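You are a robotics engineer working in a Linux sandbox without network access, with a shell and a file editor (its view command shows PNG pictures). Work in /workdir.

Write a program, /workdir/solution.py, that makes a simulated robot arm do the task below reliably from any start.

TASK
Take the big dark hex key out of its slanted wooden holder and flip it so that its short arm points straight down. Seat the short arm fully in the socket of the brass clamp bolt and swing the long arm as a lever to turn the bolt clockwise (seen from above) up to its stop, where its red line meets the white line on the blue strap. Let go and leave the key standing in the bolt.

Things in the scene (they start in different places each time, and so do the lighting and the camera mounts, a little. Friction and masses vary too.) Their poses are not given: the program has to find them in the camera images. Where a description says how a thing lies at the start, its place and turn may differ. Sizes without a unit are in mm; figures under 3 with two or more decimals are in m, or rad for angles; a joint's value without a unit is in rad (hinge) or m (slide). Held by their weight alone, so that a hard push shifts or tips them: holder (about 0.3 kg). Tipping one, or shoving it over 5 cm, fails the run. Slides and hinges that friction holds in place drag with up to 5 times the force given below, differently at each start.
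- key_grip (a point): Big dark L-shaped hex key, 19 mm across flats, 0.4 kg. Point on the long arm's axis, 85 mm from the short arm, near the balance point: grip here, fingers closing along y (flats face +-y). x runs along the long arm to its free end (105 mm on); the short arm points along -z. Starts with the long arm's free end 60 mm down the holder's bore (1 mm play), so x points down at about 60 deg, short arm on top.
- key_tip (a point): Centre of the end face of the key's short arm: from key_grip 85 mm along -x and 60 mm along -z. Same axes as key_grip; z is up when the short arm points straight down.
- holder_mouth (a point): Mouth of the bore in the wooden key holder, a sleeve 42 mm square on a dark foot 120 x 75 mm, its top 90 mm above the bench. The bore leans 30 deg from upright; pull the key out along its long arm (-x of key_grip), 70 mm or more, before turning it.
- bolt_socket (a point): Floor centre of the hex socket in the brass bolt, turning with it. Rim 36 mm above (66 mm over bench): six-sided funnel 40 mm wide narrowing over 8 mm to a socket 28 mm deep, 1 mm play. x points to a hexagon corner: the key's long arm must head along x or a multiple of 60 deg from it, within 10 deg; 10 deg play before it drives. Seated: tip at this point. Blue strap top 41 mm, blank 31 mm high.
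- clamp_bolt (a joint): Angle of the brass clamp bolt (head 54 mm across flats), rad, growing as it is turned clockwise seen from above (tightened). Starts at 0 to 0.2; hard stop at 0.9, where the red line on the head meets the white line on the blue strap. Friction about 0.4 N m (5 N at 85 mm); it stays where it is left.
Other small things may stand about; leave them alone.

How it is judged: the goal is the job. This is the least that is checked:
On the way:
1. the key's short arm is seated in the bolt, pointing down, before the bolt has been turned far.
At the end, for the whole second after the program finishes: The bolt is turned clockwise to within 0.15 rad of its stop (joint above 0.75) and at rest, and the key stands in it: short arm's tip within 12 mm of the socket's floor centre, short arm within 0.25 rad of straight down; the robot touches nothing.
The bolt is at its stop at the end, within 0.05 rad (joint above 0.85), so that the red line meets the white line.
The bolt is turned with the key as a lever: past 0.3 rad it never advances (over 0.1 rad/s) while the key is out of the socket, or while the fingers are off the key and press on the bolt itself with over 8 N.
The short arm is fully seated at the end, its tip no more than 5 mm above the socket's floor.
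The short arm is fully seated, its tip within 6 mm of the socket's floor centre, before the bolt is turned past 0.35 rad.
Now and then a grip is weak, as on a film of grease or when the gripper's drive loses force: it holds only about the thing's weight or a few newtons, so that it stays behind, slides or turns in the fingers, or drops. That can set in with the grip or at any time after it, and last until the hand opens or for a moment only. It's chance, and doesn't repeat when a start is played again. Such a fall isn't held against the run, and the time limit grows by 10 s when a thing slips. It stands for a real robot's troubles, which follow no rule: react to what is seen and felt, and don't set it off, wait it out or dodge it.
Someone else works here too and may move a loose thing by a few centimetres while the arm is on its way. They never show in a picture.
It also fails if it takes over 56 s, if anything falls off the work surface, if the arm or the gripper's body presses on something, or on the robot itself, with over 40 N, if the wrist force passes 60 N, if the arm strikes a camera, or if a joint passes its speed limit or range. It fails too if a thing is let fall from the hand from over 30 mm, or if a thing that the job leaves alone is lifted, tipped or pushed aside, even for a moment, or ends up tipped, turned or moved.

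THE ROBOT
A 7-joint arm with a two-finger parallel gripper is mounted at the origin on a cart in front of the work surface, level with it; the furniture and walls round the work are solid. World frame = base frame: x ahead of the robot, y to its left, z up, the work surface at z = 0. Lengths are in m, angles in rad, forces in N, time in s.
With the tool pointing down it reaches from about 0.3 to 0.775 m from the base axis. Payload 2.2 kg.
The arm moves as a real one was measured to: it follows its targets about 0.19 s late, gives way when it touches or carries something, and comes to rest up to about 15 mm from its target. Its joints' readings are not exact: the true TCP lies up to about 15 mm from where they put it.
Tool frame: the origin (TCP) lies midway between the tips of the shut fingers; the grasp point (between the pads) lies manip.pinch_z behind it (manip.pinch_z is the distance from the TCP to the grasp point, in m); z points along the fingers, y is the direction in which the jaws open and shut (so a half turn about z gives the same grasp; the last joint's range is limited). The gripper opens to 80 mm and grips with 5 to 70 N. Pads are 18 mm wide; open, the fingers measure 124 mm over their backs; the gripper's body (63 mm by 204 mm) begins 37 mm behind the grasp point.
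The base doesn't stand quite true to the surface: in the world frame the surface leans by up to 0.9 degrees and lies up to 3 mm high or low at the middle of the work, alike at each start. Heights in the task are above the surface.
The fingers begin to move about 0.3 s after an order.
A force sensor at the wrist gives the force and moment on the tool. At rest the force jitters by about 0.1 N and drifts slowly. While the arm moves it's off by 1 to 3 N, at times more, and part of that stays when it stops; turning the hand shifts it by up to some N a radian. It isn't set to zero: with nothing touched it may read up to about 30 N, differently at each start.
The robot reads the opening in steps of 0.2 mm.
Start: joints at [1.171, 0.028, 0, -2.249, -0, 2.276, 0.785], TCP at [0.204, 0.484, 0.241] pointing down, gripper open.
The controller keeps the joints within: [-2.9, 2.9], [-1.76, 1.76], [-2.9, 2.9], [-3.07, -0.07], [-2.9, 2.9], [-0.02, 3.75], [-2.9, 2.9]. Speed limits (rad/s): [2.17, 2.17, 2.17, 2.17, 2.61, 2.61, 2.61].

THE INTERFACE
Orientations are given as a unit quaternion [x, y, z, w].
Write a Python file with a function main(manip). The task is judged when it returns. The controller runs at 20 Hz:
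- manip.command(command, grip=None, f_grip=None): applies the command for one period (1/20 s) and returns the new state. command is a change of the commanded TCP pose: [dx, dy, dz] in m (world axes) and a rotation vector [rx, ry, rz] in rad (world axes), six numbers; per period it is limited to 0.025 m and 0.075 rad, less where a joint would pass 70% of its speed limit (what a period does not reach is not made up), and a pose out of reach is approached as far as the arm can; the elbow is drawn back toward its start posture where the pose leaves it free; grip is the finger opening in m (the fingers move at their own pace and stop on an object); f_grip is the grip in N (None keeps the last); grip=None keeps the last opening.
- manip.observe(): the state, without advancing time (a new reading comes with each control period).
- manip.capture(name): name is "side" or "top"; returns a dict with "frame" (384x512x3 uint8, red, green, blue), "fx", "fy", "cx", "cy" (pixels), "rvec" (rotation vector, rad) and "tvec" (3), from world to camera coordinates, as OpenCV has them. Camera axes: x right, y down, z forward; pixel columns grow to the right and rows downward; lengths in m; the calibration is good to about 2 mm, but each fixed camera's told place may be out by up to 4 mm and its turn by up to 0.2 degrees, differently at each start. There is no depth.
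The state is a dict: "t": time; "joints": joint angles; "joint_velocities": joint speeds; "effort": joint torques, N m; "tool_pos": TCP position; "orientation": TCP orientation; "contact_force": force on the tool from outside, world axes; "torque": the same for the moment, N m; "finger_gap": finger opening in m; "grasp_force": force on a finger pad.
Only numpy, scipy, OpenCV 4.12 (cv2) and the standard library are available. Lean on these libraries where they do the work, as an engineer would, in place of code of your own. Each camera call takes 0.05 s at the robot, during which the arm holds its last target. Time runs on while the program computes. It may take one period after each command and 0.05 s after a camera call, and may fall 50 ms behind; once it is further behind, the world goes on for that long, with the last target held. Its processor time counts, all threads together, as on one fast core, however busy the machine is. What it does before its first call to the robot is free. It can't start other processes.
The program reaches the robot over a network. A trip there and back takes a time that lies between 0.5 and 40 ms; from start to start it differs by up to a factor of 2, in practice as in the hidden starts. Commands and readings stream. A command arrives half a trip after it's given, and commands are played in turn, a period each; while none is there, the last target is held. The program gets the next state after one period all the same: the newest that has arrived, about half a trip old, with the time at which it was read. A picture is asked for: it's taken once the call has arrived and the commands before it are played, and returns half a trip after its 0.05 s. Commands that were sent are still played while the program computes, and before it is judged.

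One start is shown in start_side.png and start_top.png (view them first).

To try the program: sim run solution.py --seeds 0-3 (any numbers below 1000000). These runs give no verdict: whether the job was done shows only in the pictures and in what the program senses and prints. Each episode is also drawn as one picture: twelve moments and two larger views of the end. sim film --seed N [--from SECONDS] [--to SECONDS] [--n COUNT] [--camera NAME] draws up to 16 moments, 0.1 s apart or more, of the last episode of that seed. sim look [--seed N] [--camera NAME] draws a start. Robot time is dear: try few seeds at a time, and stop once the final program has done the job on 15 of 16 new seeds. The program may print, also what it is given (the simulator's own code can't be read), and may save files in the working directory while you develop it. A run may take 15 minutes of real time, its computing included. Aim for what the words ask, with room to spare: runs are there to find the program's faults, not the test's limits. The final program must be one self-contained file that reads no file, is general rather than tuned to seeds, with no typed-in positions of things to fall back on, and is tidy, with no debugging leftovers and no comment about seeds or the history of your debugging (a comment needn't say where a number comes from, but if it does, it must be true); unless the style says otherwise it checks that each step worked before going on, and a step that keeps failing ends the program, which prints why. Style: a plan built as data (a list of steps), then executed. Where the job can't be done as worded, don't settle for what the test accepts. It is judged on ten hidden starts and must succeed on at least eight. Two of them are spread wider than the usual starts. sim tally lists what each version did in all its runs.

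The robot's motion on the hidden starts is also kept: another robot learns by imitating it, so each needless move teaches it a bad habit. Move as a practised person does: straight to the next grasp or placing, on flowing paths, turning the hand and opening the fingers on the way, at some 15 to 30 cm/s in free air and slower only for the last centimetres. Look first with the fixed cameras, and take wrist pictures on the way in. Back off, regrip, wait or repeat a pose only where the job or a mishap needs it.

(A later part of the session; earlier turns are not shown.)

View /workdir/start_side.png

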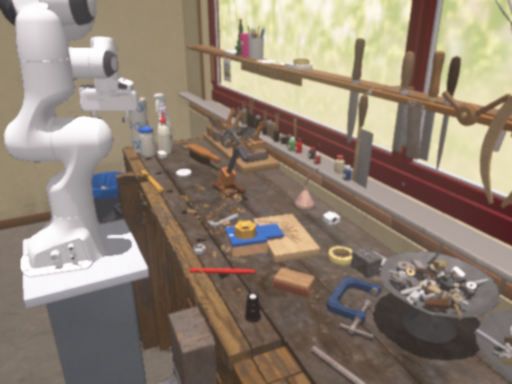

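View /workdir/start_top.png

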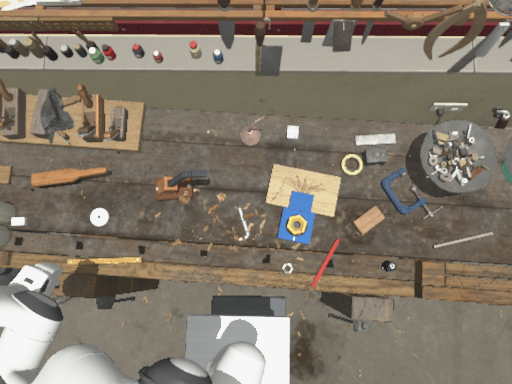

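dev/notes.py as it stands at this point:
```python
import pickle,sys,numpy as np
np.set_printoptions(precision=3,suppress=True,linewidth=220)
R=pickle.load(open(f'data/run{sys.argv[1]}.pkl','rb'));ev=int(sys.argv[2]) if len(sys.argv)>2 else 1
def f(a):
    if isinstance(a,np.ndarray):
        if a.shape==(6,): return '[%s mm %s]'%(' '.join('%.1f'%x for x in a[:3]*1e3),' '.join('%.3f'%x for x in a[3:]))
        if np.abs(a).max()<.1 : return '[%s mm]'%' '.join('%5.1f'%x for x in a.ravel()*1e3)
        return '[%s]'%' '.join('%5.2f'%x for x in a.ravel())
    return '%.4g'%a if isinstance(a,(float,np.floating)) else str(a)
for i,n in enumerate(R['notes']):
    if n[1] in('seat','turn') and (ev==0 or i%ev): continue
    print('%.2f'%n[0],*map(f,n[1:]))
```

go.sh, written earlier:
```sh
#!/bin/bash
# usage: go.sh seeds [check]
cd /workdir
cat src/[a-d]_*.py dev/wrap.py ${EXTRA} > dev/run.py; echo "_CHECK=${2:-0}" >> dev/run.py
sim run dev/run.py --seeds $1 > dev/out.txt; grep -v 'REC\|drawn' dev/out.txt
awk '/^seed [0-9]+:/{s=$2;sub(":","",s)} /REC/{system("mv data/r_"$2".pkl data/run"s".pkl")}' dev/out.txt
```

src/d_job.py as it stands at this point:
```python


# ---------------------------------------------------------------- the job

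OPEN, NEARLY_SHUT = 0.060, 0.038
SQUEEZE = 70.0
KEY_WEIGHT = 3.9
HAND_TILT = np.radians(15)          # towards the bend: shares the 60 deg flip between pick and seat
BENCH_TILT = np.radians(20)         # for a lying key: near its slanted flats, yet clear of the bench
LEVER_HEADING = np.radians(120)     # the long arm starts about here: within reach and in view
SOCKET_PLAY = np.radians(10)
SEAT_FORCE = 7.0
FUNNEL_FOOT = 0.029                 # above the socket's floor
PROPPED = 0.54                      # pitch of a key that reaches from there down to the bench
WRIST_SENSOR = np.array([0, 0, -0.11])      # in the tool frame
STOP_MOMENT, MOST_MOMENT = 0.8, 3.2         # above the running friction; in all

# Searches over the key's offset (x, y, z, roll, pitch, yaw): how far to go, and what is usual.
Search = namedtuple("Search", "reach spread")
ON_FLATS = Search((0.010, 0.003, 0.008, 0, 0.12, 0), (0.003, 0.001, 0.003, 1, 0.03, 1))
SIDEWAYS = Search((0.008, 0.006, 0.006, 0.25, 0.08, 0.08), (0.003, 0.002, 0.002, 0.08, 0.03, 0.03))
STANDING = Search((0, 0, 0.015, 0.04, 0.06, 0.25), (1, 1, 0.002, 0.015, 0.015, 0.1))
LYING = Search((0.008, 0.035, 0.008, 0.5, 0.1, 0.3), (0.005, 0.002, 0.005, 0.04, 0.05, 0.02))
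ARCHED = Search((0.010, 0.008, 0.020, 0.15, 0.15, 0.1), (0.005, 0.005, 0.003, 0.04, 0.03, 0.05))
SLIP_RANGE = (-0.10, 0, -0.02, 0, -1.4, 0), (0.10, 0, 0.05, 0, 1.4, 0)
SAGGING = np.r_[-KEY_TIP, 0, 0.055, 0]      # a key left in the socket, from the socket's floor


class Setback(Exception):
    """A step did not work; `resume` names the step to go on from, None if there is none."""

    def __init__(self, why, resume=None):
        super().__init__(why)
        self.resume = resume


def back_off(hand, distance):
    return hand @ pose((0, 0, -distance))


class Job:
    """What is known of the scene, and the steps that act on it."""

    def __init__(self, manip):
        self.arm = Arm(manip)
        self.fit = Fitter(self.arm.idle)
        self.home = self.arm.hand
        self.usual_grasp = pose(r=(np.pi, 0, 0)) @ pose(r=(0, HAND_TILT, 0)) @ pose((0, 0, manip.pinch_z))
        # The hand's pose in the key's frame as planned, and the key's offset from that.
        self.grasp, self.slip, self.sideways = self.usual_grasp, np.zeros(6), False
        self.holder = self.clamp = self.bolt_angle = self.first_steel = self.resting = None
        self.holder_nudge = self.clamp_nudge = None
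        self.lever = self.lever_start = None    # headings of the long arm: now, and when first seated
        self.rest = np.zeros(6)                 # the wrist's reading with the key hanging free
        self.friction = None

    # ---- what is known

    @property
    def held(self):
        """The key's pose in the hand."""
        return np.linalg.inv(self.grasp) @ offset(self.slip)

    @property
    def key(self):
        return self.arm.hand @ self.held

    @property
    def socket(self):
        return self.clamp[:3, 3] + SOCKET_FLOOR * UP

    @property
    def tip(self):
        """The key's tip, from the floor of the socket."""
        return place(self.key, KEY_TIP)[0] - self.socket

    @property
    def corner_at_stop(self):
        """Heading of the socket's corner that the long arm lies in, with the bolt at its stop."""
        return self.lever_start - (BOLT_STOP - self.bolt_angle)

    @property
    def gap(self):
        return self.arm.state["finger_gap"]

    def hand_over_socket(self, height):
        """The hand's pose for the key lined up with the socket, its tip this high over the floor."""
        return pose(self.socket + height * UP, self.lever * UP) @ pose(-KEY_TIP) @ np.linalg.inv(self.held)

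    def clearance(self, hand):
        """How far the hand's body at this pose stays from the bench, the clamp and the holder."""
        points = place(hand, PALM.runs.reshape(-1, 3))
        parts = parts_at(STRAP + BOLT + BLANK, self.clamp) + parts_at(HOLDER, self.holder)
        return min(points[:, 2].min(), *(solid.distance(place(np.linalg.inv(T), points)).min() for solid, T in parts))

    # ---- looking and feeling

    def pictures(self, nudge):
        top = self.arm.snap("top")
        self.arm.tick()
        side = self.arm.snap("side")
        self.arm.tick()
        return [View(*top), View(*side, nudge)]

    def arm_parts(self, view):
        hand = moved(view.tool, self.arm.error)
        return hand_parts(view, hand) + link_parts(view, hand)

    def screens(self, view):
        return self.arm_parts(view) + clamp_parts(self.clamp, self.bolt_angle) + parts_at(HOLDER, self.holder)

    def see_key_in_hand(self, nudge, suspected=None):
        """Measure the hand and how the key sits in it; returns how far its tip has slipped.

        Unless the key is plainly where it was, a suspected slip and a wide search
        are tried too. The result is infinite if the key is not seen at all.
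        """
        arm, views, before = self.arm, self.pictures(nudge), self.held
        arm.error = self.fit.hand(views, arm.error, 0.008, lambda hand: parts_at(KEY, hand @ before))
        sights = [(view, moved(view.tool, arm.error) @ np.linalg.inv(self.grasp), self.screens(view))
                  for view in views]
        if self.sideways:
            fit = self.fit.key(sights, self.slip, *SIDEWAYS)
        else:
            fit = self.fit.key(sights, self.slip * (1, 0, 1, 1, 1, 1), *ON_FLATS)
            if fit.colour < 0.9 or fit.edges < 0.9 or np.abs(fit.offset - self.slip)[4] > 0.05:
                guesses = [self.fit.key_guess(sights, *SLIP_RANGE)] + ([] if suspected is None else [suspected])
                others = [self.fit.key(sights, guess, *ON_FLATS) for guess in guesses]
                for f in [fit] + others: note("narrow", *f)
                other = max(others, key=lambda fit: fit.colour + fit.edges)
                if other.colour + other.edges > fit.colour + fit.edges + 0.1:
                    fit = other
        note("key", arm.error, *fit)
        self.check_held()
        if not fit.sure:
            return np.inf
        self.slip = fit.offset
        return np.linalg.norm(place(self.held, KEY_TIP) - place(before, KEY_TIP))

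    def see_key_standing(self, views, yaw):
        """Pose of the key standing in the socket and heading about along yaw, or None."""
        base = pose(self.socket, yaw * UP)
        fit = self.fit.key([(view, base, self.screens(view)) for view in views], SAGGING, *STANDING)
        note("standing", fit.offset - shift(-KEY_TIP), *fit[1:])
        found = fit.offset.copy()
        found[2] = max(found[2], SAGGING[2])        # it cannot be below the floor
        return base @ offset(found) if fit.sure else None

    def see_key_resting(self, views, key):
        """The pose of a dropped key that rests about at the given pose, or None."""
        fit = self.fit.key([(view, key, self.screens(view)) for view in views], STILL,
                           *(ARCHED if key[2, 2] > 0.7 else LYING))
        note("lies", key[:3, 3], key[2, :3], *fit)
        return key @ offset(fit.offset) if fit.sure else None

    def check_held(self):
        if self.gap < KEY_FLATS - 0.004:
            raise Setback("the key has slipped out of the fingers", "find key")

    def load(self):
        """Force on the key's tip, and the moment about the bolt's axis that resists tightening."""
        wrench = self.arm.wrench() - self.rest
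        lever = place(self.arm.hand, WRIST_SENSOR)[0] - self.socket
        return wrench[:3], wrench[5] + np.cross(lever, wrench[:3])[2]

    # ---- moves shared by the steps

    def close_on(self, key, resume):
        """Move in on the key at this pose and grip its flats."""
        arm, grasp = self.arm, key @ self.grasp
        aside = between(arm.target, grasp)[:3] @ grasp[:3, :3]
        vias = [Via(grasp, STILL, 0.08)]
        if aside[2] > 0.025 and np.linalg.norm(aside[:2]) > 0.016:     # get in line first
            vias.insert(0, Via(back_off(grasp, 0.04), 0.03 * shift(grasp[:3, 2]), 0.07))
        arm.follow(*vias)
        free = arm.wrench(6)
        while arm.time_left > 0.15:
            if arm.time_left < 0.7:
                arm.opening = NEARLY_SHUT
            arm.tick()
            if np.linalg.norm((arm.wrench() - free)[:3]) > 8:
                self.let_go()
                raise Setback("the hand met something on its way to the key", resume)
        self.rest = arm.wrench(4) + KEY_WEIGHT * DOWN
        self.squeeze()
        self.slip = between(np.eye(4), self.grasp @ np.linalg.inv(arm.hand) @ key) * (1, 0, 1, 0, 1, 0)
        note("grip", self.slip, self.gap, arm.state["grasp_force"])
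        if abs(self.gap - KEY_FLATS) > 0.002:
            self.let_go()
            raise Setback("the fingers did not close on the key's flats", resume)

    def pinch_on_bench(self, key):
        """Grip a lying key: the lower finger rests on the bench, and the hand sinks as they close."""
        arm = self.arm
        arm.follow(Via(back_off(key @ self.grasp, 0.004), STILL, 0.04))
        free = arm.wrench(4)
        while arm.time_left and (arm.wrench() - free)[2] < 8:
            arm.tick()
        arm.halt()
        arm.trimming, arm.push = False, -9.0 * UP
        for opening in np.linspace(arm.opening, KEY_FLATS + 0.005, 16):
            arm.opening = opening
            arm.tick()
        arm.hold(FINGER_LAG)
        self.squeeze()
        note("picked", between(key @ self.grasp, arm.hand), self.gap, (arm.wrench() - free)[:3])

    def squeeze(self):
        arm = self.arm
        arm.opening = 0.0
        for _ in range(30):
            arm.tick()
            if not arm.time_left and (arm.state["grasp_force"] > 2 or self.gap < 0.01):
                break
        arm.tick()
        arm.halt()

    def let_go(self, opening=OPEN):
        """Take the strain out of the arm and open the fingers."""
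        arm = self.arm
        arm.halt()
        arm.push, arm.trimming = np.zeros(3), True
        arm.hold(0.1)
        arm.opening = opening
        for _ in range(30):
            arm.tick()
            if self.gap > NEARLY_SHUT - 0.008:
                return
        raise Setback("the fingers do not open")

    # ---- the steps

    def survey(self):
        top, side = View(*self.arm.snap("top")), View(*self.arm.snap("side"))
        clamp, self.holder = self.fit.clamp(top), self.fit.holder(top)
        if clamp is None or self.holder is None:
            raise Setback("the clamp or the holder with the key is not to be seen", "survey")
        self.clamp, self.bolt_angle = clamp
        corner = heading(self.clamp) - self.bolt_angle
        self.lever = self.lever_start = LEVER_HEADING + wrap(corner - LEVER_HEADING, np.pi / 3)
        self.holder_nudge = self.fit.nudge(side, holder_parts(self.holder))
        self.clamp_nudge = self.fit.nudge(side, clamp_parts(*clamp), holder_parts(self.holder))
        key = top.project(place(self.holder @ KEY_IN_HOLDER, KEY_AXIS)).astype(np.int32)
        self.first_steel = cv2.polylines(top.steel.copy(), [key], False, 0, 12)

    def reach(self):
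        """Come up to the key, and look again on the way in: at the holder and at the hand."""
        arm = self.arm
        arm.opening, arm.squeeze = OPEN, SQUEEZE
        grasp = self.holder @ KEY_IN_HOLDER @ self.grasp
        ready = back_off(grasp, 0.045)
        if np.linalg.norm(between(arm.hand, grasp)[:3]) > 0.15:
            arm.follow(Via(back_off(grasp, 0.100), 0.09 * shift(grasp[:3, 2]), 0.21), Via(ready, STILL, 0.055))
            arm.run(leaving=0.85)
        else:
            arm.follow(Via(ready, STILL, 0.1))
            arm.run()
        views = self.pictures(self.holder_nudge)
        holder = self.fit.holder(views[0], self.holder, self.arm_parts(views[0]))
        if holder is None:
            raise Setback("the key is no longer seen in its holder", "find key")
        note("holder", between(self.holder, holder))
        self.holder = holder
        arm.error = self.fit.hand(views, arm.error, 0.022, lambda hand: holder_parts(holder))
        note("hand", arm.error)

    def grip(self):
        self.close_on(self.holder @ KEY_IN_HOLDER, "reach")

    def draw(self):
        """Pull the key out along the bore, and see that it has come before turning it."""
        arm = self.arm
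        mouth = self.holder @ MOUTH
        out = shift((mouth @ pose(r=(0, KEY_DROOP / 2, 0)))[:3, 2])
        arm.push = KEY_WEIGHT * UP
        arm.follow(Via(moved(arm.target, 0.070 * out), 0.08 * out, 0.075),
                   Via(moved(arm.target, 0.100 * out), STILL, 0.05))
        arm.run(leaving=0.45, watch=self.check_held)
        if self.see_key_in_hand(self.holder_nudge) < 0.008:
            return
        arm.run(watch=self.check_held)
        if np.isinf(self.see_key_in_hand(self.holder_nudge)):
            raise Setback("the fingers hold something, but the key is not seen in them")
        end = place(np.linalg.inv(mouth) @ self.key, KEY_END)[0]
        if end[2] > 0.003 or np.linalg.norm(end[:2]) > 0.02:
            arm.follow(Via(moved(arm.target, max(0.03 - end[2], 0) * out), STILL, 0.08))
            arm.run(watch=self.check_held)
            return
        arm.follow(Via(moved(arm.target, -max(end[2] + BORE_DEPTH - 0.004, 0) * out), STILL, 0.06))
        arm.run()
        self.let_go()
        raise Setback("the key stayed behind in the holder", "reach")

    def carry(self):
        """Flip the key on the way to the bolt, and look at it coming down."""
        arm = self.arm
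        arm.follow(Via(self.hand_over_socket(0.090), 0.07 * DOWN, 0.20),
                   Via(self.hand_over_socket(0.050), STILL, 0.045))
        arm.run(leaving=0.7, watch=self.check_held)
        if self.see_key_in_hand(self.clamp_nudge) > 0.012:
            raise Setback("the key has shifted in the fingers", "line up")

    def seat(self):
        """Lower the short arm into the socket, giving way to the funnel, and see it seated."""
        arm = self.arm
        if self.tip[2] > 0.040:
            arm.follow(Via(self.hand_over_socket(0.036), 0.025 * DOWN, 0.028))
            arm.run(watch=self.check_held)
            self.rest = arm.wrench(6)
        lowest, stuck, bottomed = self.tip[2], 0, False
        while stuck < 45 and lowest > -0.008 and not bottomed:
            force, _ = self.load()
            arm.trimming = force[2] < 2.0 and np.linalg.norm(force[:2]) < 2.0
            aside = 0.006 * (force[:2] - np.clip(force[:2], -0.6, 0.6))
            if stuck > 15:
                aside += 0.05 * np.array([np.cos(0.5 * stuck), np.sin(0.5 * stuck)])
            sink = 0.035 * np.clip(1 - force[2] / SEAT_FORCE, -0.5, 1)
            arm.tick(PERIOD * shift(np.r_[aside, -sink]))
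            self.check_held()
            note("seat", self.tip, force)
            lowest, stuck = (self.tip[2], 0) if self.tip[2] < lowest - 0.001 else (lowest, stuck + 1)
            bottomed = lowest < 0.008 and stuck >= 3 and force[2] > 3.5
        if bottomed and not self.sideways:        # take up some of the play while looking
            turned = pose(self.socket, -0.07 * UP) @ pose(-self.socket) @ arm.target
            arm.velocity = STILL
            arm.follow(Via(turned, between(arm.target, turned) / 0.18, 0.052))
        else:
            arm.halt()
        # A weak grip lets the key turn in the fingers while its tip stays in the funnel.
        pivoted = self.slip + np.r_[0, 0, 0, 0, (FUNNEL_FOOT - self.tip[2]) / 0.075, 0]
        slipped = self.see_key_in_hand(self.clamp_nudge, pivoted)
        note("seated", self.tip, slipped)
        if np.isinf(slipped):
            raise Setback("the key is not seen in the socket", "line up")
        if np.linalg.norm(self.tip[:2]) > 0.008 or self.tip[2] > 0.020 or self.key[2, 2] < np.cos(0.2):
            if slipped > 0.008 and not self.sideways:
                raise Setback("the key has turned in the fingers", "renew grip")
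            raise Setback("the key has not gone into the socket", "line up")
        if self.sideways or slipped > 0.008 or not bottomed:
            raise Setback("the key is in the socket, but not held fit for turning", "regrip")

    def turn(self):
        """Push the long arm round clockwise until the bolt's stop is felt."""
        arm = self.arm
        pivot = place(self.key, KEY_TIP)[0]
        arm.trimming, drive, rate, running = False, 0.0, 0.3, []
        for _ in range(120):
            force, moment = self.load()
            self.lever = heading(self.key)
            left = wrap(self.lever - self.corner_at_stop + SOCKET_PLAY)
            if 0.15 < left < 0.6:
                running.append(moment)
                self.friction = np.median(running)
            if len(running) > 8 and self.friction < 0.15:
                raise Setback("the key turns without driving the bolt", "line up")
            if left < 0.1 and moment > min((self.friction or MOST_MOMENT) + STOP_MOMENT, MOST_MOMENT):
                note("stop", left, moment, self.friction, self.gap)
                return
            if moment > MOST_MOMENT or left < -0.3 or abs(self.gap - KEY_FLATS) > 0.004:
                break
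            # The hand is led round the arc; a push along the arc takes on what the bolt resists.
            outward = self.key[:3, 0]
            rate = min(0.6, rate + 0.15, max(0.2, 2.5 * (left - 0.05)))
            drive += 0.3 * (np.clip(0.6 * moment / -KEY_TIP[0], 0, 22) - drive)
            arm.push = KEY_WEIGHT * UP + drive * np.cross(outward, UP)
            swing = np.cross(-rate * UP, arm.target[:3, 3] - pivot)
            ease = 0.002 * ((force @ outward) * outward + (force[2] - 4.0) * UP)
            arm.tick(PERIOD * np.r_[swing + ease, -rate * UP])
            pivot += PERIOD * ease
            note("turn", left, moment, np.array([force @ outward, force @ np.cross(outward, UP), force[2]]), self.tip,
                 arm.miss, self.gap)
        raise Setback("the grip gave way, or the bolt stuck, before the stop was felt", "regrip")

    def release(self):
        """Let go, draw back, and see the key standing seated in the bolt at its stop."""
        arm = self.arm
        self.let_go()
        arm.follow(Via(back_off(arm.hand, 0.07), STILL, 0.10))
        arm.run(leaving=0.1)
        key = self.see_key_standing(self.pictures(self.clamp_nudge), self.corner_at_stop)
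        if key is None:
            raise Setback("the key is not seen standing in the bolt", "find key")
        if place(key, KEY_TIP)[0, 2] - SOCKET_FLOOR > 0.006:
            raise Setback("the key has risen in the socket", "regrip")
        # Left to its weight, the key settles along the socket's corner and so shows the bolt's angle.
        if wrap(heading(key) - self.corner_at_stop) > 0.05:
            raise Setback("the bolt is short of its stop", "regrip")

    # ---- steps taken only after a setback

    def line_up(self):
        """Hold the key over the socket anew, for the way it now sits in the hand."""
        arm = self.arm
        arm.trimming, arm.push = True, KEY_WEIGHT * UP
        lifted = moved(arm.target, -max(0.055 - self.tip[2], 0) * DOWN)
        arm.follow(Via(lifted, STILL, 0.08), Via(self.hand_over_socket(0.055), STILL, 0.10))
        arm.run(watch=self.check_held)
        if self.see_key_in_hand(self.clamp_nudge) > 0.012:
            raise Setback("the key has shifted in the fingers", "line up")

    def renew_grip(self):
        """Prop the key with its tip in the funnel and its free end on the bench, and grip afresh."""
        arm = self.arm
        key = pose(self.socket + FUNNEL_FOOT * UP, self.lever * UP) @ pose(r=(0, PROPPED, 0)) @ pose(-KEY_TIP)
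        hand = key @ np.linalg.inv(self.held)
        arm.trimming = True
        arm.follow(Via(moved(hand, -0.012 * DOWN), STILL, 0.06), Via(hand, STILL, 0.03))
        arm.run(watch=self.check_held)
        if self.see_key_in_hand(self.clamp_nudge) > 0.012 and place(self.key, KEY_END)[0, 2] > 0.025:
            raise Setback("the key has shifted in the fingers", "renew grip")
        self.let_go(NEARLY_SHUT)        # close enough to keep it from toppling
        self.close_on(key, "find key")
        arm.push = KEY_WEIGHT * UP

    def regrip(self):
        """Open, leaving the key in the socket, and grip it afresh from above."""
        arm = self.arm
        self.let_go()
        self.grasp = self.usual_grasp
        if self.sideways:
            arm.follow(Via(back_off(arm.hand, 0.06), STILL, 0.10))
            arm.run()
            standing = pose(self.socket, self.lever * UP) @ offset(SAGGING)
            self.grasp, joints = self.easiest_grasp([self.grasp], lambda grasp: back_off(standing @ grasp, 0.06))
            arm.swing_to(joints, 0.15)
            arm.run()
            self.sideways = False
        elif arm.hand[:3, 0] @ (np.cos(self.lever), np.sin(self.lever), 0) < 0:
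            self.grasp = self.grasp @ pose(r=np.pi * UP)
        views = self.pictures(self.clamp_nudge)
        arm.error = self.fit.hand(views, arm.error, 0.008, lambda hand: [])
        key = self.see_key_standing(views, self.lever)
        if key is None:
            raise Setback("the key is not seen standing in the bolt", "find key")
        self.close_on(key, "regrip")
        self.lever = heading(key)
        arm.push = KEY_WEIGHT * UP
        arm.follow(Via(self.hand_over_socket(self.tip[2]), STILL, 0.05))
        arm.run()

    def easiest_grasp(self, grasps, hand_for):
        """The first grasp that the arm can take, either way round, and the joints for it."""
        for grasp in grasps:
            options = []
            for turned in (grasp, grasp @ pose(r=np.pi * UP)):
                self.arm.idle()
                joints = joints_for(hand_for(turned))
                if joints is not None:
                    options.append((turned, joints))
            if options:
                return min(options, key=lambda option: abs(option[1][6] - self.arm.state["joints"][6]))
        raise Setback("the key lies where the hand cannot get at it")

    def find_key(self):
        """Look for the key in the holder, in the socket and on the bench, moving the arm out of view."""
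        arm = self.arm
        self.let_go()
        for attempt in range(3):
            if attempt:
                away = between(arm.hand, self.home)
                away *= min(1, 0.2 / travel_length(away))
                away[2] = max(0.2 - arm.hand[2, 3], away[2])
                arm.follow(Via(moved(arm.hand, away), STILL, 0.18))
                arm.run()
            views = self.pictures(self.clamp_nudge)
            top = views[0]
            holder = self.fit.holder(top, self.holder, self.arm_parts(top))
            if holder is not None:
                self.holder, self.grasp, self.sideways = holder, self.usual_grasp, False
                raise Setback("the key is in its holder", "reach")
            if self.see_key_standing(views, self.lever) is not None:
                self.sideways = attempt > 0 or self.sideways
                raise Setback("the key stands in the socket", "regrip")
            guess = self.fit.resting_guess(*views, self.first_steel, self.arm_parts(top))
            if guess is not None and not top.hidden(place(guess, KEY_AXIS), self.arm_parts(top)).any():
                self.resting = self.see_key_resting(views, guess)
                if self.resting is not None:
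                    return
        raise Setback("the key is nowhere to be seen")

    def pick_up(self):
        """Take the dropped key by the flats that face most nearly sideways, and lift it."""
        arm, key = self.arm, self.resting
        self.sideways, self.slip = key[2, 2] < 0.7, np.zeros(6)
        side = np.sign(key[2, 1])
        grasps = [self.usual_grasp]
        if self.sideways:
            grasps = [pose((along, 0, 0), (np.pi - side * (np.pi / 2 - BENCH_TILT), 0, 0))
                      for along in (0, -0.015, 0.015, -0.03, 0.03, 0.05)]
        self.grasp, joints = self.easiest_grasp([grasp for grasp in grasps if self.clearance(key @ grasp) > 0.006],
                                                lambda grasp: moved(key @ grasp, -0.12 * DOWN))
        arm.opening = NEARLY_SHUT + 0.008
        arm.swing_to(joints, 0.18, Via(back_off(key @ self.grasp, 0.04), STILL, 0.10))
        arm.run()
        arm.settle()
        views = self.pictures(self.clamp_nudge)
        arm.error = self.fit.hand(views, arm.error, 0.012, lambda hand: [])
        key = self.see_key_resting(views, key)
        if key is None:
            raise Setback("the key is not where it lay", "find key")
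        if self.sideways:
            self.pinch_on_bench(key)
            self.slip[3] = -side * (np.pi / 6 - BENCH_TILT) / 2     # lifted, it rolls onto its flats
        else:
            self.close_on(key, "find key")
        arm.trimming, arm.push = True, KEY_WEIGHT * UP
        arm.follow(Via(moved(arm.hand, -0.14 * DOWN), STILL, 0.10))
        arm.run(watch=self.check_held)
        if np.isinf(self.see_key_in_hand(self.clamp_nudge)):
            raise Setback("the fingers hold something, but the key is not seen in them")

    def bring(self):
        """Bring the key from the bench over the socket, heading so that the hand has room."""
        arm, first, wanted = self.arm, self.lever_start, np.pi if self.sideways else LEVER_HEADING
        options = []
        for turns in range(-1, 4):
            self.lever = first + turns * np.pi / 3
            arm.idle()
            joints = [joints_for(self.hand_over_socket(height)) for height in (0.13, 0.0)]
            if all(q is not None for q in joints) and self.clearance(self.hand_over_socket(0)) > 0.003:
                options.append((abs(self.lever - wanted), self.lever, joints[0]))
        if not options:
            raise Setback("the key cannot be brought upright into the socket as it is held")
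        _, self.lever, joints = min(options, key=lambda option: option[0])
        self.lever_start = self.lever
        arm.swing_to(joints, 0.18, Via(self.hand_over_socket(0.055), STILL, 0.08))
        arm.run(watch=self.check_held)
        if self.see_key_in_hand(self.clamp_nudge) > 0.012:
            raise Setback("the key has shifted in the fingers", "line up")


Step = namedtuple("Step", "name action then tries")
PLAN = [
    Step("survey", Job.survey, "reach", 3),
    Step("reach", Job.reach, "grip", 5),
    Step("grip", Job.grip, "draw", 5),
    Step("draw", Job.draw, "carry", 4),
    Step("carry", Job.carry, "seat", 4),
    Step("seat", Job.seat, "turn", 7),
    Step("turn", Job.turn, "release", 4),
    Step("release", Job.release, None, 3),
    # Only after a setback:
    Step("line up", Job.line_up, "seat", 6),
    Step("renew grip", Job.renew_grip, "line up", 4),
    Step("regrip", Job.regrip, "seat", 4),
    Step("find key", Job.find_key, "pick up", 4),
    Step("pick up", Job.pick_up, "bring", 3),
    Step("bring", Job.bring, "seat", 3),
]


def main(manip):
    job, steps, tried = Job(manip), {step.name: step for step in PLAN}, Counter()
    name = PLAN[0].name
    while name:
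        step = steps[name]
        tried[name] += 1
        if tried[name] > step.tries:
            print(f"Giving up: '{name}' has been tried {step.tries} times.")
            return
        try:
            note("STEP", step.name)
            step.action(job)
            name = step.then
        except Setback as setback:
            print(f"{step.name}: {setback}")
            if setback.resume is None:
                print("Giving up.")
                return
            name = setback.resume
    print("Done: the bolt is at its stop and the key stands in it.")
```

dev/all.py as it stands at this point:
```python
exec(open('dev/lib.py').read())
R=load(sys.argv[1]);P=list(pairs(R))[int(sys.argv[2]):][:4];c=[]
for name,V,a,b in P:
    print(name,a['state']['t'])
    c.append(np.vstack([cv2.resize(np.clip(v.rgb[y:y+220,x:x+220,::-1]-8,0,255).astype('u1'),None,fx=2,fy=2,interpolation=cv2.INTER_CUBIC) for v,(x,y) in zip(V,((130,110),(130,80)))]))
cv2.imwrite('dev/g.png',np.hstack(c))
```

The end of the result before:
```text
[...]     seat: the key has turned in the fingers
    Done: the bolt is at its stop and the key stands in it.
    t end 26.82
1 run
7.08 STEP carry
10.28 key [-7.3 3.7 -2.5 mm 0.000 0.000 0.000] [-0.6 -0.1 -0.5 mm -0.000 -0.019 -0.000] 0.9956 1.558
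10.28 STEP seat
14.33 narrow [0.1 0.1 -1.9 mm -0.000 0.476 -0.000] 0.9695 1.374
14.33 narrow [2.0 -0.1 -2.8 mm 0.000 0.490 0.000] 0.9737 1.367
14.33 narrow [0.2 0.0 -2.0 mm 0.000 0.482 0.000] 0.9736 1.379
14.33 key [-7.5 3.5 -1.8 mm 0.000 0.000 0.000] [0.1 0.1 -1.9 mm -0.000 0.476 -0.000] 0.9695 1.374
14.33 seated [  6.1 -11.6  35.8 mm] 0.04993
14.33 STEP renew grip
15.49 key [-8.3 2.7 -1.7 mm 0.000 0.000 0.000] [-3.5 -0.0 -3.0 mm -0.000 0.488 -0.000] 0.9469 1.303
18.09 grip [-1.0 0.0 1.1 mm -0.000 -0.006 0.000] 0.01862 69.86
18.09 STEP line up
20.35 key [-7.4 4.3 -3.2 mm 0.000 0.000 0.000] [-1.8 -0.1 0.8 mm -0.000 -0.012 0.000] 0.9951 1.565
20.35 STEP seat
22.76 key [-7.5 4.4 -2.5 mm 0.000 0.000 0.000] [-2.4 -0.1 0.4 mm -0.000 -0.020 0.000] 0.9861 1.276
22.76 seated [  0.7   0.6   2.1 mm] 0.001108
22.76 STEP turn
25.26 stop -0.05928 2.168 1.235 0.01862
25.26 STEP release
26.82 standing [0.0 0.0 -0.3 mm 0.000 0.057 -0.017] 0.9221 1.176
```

```bash
cd /workdir; python3 - <<'E'
d=open('src/d_job.py').read()
d=d.replace("        pivot = place(self.key, KEY_TIP)[0]\n","        pivot, seated_along = place(self.key, KEY_TIP)[0], self.lever\n")
d=d.replace('''                raise Setback("the key turns without''','''                self.lever = seated_along
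                raise Setback("the key turns without''')
open('src/d_job.py','w').write(d)
E
cat > dev/reachmap.py <<'E'
exec(open('dev/lib.py').read())
np.set_printoptions(precision=2)
G=pose(r=(np.pi, 0, 0)) @ pose(r=(0, HAND_TILT, 0)) @ pose((0, 0, .0088));Q=[]
for x in (.35,.5,.67):
  for y in (-.35,-.05,.05,.33):
    for yaw in (-2.2,-1.57,-.95):
        T=upright(np.array(x),np.array(y),yaw)@KEY_IN_HOLDER@G
        for t in (T,back_off(T,.1)):
            q=joints_for(t)
            if q is None: print('holder',x,y,yaw,'none')
            else: Q.append(q)
print(np.min(Q,0),np.max(Q,0));Q=[]
for x in (.33,.37,.45,.64):
  for y in (-.3,-.2,-.06,.06,.28):
    for lev in (90,120,150):
      for dl,h in ((0,.09),(0,0),(-62,0)):
        q=joints_for(pose((x,y,.03+h),np.radians(lev+dl)*UP)@pose(-KEY_TIP)@G)
        if q is None or q[5]>2.95 or abs(q[6])>2.5 or q[3]<-2.85: print('clamp',x,y,lev,dl,h,q)
        else: Q.append(q)
print(np.min(Q,0),np.max(Q,0))
im=np.full((900,1500,3),255,'u1')
for k,sd in enumerate((13,14,17)):
    R=load(sd);L=R['log'];t=np.array([l[0]['t'] for l in L]);p=np.array([l[0]['tool_pos'] for l in L]);v=np.linalg.norm(np.diff(p,axis=0),axis=1)/np.diff(t)
    cv2.polylines(im,[np.c_[t[1:]*80,290+300*k-v*800].astype('i4')],False,(0,0,0),2)
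    for a in (0,.1,.2,.3): cv2.line(im,(0,int(290+300*k-a*800)),(1500,int(290+300*k-a*800)),(200,200,200))
    for n in R['notes']:
        if n[1]=='STEP': cv2.putText(im,n[2],(int(n[0]*80),40+300*k),0,.6,(0,0,255));cv2.line(im,(int(n[0]*80),40+300*k),(int(n[0]*80),290+300*k),(0,0,255))
cv2.imwrite('dev/g.png',im)
E
python3 dev/reachmap.py
```

View /workdir/dev/g.png

```text
holder 0.35 -0.05 -0.95 none
holder 0.67 0.05 -2.2 none
holder 0.67 0.33 -2.2 none
holder 0.67 0.33 -2.2 none
holder 0.67 0.33 -1.57 none
holder 0.67 0.33 -1.57 none
[-0.95 -0.53 -0.91 -2.87 -2.7   1.12 -0.73] [ 1.44  1.28  0.12 -0.45 -0.03  3.01  0.69]
clamp 0.33 -0.3 150 0 0.09 None
clamp 0.33 -0.3 150 0 0 None
clamp 0.33 -0.2 120 0 0 None
clamp 0.33 -0.2 150 0 0.09 None
clamp 0.33 -0.2 150 0 0 None
clamp 0.33 -0.06 90 0 0.09 [-0.65 -0.47  0.71 -2.87  0.81  2.31 -1.4 ]
clamp 0.33 -0.06 90 0 0 None
clamp 0.33 -0.06 90 -62 0 [ 0.09  0.13  0.   -2.72  1.12  3.03 -0.71]
clamp 0.33 -0.06 120 0 0.09 None
clamp 0.33 -0.06 120 0 0 None
clamp 0.33 -0.06 150 0 0.09 None
clamp 0.33 -0.06 150 0 0 None
clamp 0.33 -0.06 150 -62 0 [-0.51 -0.03  0.61 -2.87  0.83  2.77 -1.45]
clamp 0.33 0.06 90 0 0.09 [ 0.24 -0.32  0.14 -2.87  0.56  2.58 -0.88]
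clamp 0.33 0.06 90 -62 0 [ 0.42  0.16  0.   -2.71  1.07  3.12 -0.35]
clamp 0.33 0.06 120 0 0.09 [-0.46 -0.59  0.88 -2.87  0.89  2.17 -1.63]
clamp 0.33 0.06 120 0 0 None
clamp 0.33 0.06 120 -62 0 [ 0.46  0.11  0.   -2.74  1.1   2.99 -0.84]
clamp 0.33 0.06 150 0 0.09 None
clamp 0.33 0.06 150 0 0 None
clamp 0.33 0.28 90 -62 0 [ 0.8   0.32 -0.13 -2.5  -0.11  3.07  1.09]
clamp 0.33 0.28 120 -62 0 [ 0.82  0.31 -0.   -2.48  0.5   3.04  0.09]
clamp 0.37 -0.3 120 0 0 None
clamp 0.37 -0.3 150 0 0.09 None
clamp 0.37 -0.3 150 0 0 None
clamp 0.37 -0.2 120 0 0 None
clamp 0.37 -0.2 150 0 0.09 None
clamp 0.37 -0.2 150 0 0 None
clamp 0.37 -0.06 90 -62 0 [ 0.06  0.19  0.   -2.63  0.94  3.01 -0.56]
clamp 0.37 -0.06 150 0 0 None
clamp 0.37 0.06 90 -62 0 [ 0.34  0.22  0.   -2.63  0.81  3.09 -0.17]
clamp 0.37 0.06 120 -62 0 [ 0.39  0.17  0.01 -2.64  0.94  2.96 -0.75]
clamp 0.37 0.06 150 0 0 None
clamp 0.37 0.28 90 -62 0 [ 0.78  0.37 -0.14 -2.39  0.06  3.02  0.9 ]
clamp 0.37 0.28 120 -62 0 [ 0.75  0.37  0.   -2.38  0.45  2.98  0.08]
clamp 0.45 -0.3 150 0 0.09 None
clamp 0.45 -0.2 150 0 0.09 None
clamp 0.45 -0.2 150 0 0 None
clamp 0.45 -0.06 150 0 0 None
clamp 0.45 0.06 90 -62 0 [ 0.24  0.35  0.   -2.41  0.47  3.    0.07]
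[-1.69 -0.41 -0.12 -2.85 -0.45  1.87 -2.19] [ 0.9   0.92  0.96 -1.37  1.01  2.94  0.75]
```

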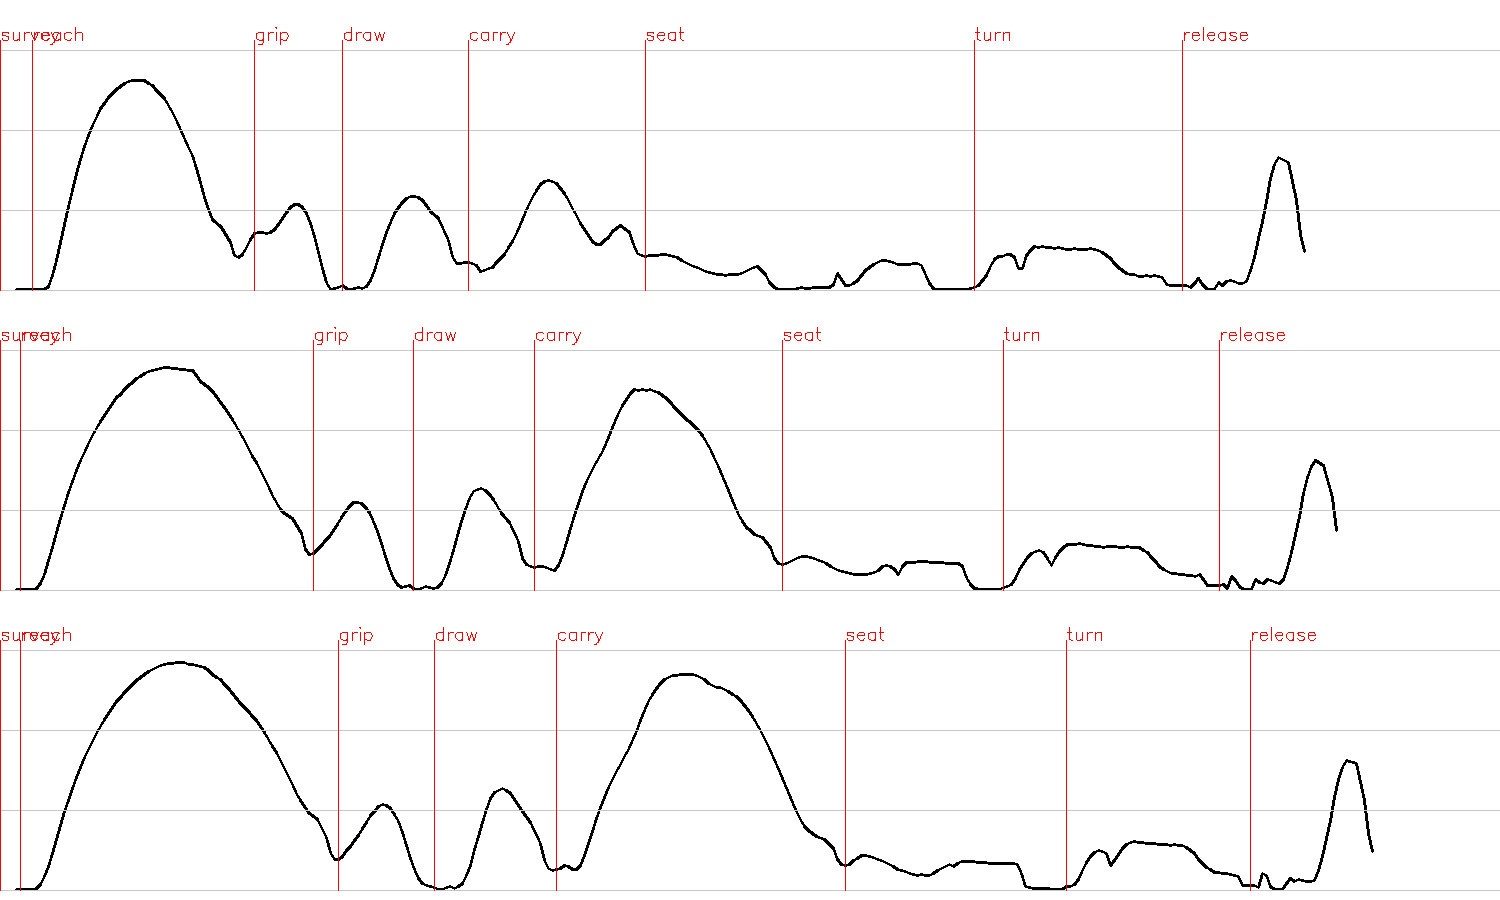

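```bash
cd /workdir; python3 - <<'E'
d=open('src/d_job.py').read()
d=d.replace('''        corner = heading(self.clamp) - self.bolt_angle
        self.lever = self.lever_start = LEVER_HEADING + wrap(corner - LEVER_HEADING, np.pi / 3)
''','''        self.choose_lever(LEVER_HEADING)
''')
i=d.index("    def easiest_grasp");j=d.index("    def find_key")
easy=d[i:j];d=d[:i]+d[j:]
d=d.replace('''    # ---- looking and feeling
''','''    def choose_lever(self, wanted):
        """Take the socket's corner nearest the wanted heading at which the hand can seat the key.

        Returns the joints for holding the key above the socket.
        """
        nearest = wanted + wrap(heading(self.clamp) - self.bolt_angle - wanted, np.pi / 3)
        for lever in sorted(nearest + np.arange(-2, 3) * np.pi / 3, key=lambda lever: abs(lever - wanted)):
            self.arm.idle()
            self.lever = self.lever_start = lever
            seated = self.hand_over_socket(0)
            if self.clearance(seated) > 0.003 and joints_for(seated) is not None:
                joints = joints_for(self.hand_over_socket(0.12))
                if joints is not None:
                    return joints
        raise Setback("the hand cannot bring the key upright into the socket")

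'''+easy+'''    # ---- looking and feeling
''')
i=d.index("        arm, first, wanted");j=d.index("        arm.swing_to(joints, 0.18, Via(self.hand_over")
d=d[:i]+'''        arm = self.arm
        joints = self.choose_lever(np.pi if self.sideways else LEVER_HEADING)
'''+d[j:]
i=d.index("        self.grasp = self.usual_grasp\n        if self.sideways");j=d.index("        views = self.pictures(self.clamp_nudge)\n        arm.error = self.fit.hand(views, arm.error, 0.008, lambda hand: [])")
d=d[:i]+'''        standing = pose(self.socket, self.lever * UP) @ offset(SAGGING)
        if self.sideways:
            self.sideways = False
            arm.follow(Via(back_off(arm.hand, 0.06), STILL, 0.10))
            arm.run()
        self.grasp, joints = self.easiest_grasp([self.usual_grasp], lambda grasp: back_off(standing @ grasp, 0.06))
        if travel_length(between(arm.hand, standing @ self.grasp)) > 0.2:
            arm.swing_to(joints, 0.15)
            arm.run()
'''+d[j:]
d=d.replace("                self.sideways = attempt > 0 or self.sideways\n","")
d=d.replace('''        self.let_go()
        for attempt in range(3):
            if attempt:
                away = between(arm.hand, self.home)
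                away *= min(1, 0.2 / travel_length(away))
                away[2] = max(0.2 - arm.hand[2, 3], away[2])
                arm.follow(Via(moved(arm.hand, away), STILL, 0.18))
                arm.run()
''','''        self.let_go()
        self.grasp, self.sideways = self.usual_grasp, False
        away = -0.06 * shift(arm.hand[:3, 2])
        for _ in range(4):
            arm.follow(Via(moved(arm.hand, away), STILL, 0.16))
            arm.run()
''')
d=d.replace("self.holder, self.grasp, self.sideways = holder, self.usual_grasp, False","self.holder = holder")
d=d.replace('''                    return
        raise Setback("the key is nowhere to be seen")''','''                    return
            away = between(arm.hand, self.home)
            away *= 0.2 / max(travel_length(away), 0.2)
            away[2] = max(0.2 - arm.hand[2, 3], away[2])
        raise Setback("the key is not seen anywhere in a pose that the hand can take it from")''')
d=d.replace('''        raise Setback("the key lies where the hand cannot get at it")''','''        raise Setback("the key is where the hand cannot get at it")''')
open('src/d_job.py','w').write(d)
E
dev/go.sh 119 0 '("draw",0.6,0.1,0.021,5)'; python3 dev/notes.py 119 0 | sed -n '/STEP survey/,$p'
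dev/go.sh 105 0 '("carry",1.3,0.1,0.021,5)'; python3 dev/notes.py 105 0 | sed -n '/STEP carry/,$p'
dev/go.sh 22 0 '("carry",1.0,0.25,0.026,5)'; python3 dev/notes.py 22 0 | sed -n '/STEP carry/,$p'
```

```text
seed 119: ran (20.66 s)
  peaks (forces smoothed over 0.04 s; joint_speed as a share of its limit): {'wrist_N': 11.25, 'joint_speed': 0.56}
  printed:
    carry: the key has shifted in the fingers
    Done: the bolt is at its stop and the key stands in it.
    t end 19.25
1 run
0.00 STEP survey
0.16 clampfit 1.964 2.44 [  1.4  -5.9  55.9 mm]
0.36 holderfit 1.413 1
0.46 STEP reach
3.72 holderfit 1.415 1
3.72 holder [-0.1 0.0 0.0 mm 0.000 0.000 0.002]
3.87 hand [-3.1 6.9 -6.6 mm 0.000 0.000 0.000]
3.87 STEP grip
5.07 grip [1.7 -0.0 0.8 mm 0.000 0.001 0.000] 0.01862 68.82
5.07 STEP draw
6.82 key [-3.5 7.0 -6.9 mm 0.000 0.000 0.000] [15.1 1.8 -12.4 mm 0.000 -0.012 0.000] 0.9967 1.157
7.28 key [-3.6 6.9 -6.8 mm 0.000 0.000 0.000] [17.0 1.6 -12.5 mm 0.000 -0.015 0.000] 0.9979 1.164
7.42 STEP carry
10.78 narrow [29.1 -0.0 -14.1 mm 0.000 -0.070 0.000] 0.9931 1.282
10.78 narrow [29.3 -0.2 -15.2 mm 0.000 -0.080 0.000] 0.9931 1.283
10.78 key [-3.4 5.9 -1.0 mm 0.000 0.000 0.000] [29.1 -0.0 -14.1 mm 0.000 -0.070 0.000] 0.9931 1.282
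10.78 STEP line up
11.54 key [-3.6 6.0 -1.6 mm 0.000 0.000 0.000] [29.2 -0.0 -14.6 mm 0.000 -0.074 0.000] 0.9931 1.344
11.54 STEP seat
15.05 key [-3.9 6.2 -0.7 mm 0.000 0.000 0.000] [28.5 0.1 -17.4 mm 0.000 -0.045 0.000] 0.9826 1.34
15.05 seated [ -2.1  -6.3   1.1 mm] 0.003171
15.05 STEP turn
17.75 stop -0.1264 1.924 1.107 0.01754
17.75 STEP release
19.25 standing [0.0 0.0 -0.1 mm 0.002 0.058 -0.011] 0.9846 1.501
seed 105: ran (46.9 s)
  peaks (forces smoothed over 0.04 s; joint_speed as a share of its limit): {'wrist_N': 20.67, 'joint_speed': 0.44}
  printed:
    carry: the key has slipped out of the fingers
    seat: the key is in the socket, but not held fit for turning
    Done: the bolt is at its stop and the key stands in it.
    t end 45.49
1 run
6.52 STEP carry
8.37 STEP find key
9.88 holderfit 1.151 0
10.03 standing [0.0 0.0 -0.7 mm -0.002 0.064 0.125] 0.01614 0.7762
10.12 lying [ 1.27  1.37  1.52] [ 0.21  0.75  0.04]
11.73 holderfit 1.153 0
11.93 standing [0.0 0.0 -0.4 mm 0.002 0.076 0.201] 0.1283 0.7339
12.13 lying [ 2.47  1.46  2.23] [ 0.28 -0.10  0.01]
13.74 holderfit 1.153 0
13.84 standing [0.0 0.0 2.8 mm 0.006 0.055 -0.036] 0.04304 0.7455
14.09 lying [ 2.54  1.48  2.54] [ 0.27 -0.10  0.01]
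14.34 lies [ 0.27 -0.10  0.01] [ 0.00  1.00  0.00] [-2.2 0.0 4.5 mm 0.002 0.036 -0.001] 0.8324 1.466
14.34 STEP pick up
17.90 lies [ 0.27 -0.10  0.01] [-0.00  1.00 -0.00] [1.5 -0.1 1.0 mm 0.006 0.000 0.001] 0.9279 1.326
20.25 picked [2.5 1.0 4.2 mm 0.007 -0.015 0.002] 0.02416 [ 2.11 -0.27  6.34]
22.11 key [-3.3 7.2 3.4 mm 0.000 0.000 0.000] [0.8 -1.6 1.0 mm -0.059 -0.003 0.004] 0.8663 1.184
22.11 STEP bring
28.96 key [2.4 10.0 3.0 mm 0.000 0.000 0.000] [-7.8 -2.1 0.7 mm 0.001 0.010 -0.003] 0.9935 1.425
28.96 STEP seat
32.02 key [4.2 11.4 -3.1 mm 0.000 0.000 0.000] [-7.0 -2.8 4.5 mm 0.006 0.009 -0.027] 0.984 1.522
32.02 seated [ -0.6  -2.6  -0.4 mm] 0.004138
32.02 STEP regrip
38.88 standing [0.0 0.0 -0.7 mm 0.001 0.062 0.001] 0.9831 1.458
40.12 grip [-1.5 -0.0 4.1 mm 0.000 -0.002 0.000] 0.01844 69.73
40.48 STEP seat
41.63 key [-1.6 8.2 1.0 mm 0.000 0.000 0.000] [-2.0 -2.0 3.8 mm 0.000 0.012 0.000] 0.9474 1.294
41.63 seated [  0.0  -2.5  -2.9 mm] 0.002548
41.63 STEP turn
43.93 stop -0.04718 2.2 1.246 0.01844
43.93 STEP release
45.49 standing [0.0 0.0 0.0 mm 0.000 0.055 0.015] 0.9843 1.402
seed 22: ran (13.94 s)
  peaks (forces smoothed over 0.04 s; joint_speed as a share of its limit): {'wrist_N': 4.23, 'joint_speed': 0.36}
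  printed:
    carry: the key has slipped out of the fingers
    pick up: the key is where the hand cannot get at it
    Giving up.
    t end 12.53
1 run
6.78 STEP carry
8.57 STEP find key
10.07 holderfit 1.127 0
10.22 standing [0.0 0.0 0.4 mm 0.001 0.055 0.155] 0.01073 0.741
10.38 lying [ 2.26  1.58  1.71] [ 0.39  0.06  0.01]
11.98 holderfit 1.124 0
12.18 standing [0.0 0.0 0.2 mm -0.002 0.043 0.185] 0.08293 0.6885
12.38 lying [ 2.76  1.77  2.35] [ 0.39  0.07  0.01]
12.53 lies [ 0.39  0.07  0.01] [ 0.00  1.00  0.00] [-3.3 2.3 -1.0 mm 0.005 -0.041 -0.004] 0.9764 1.227
12.53 STEP pick up
```

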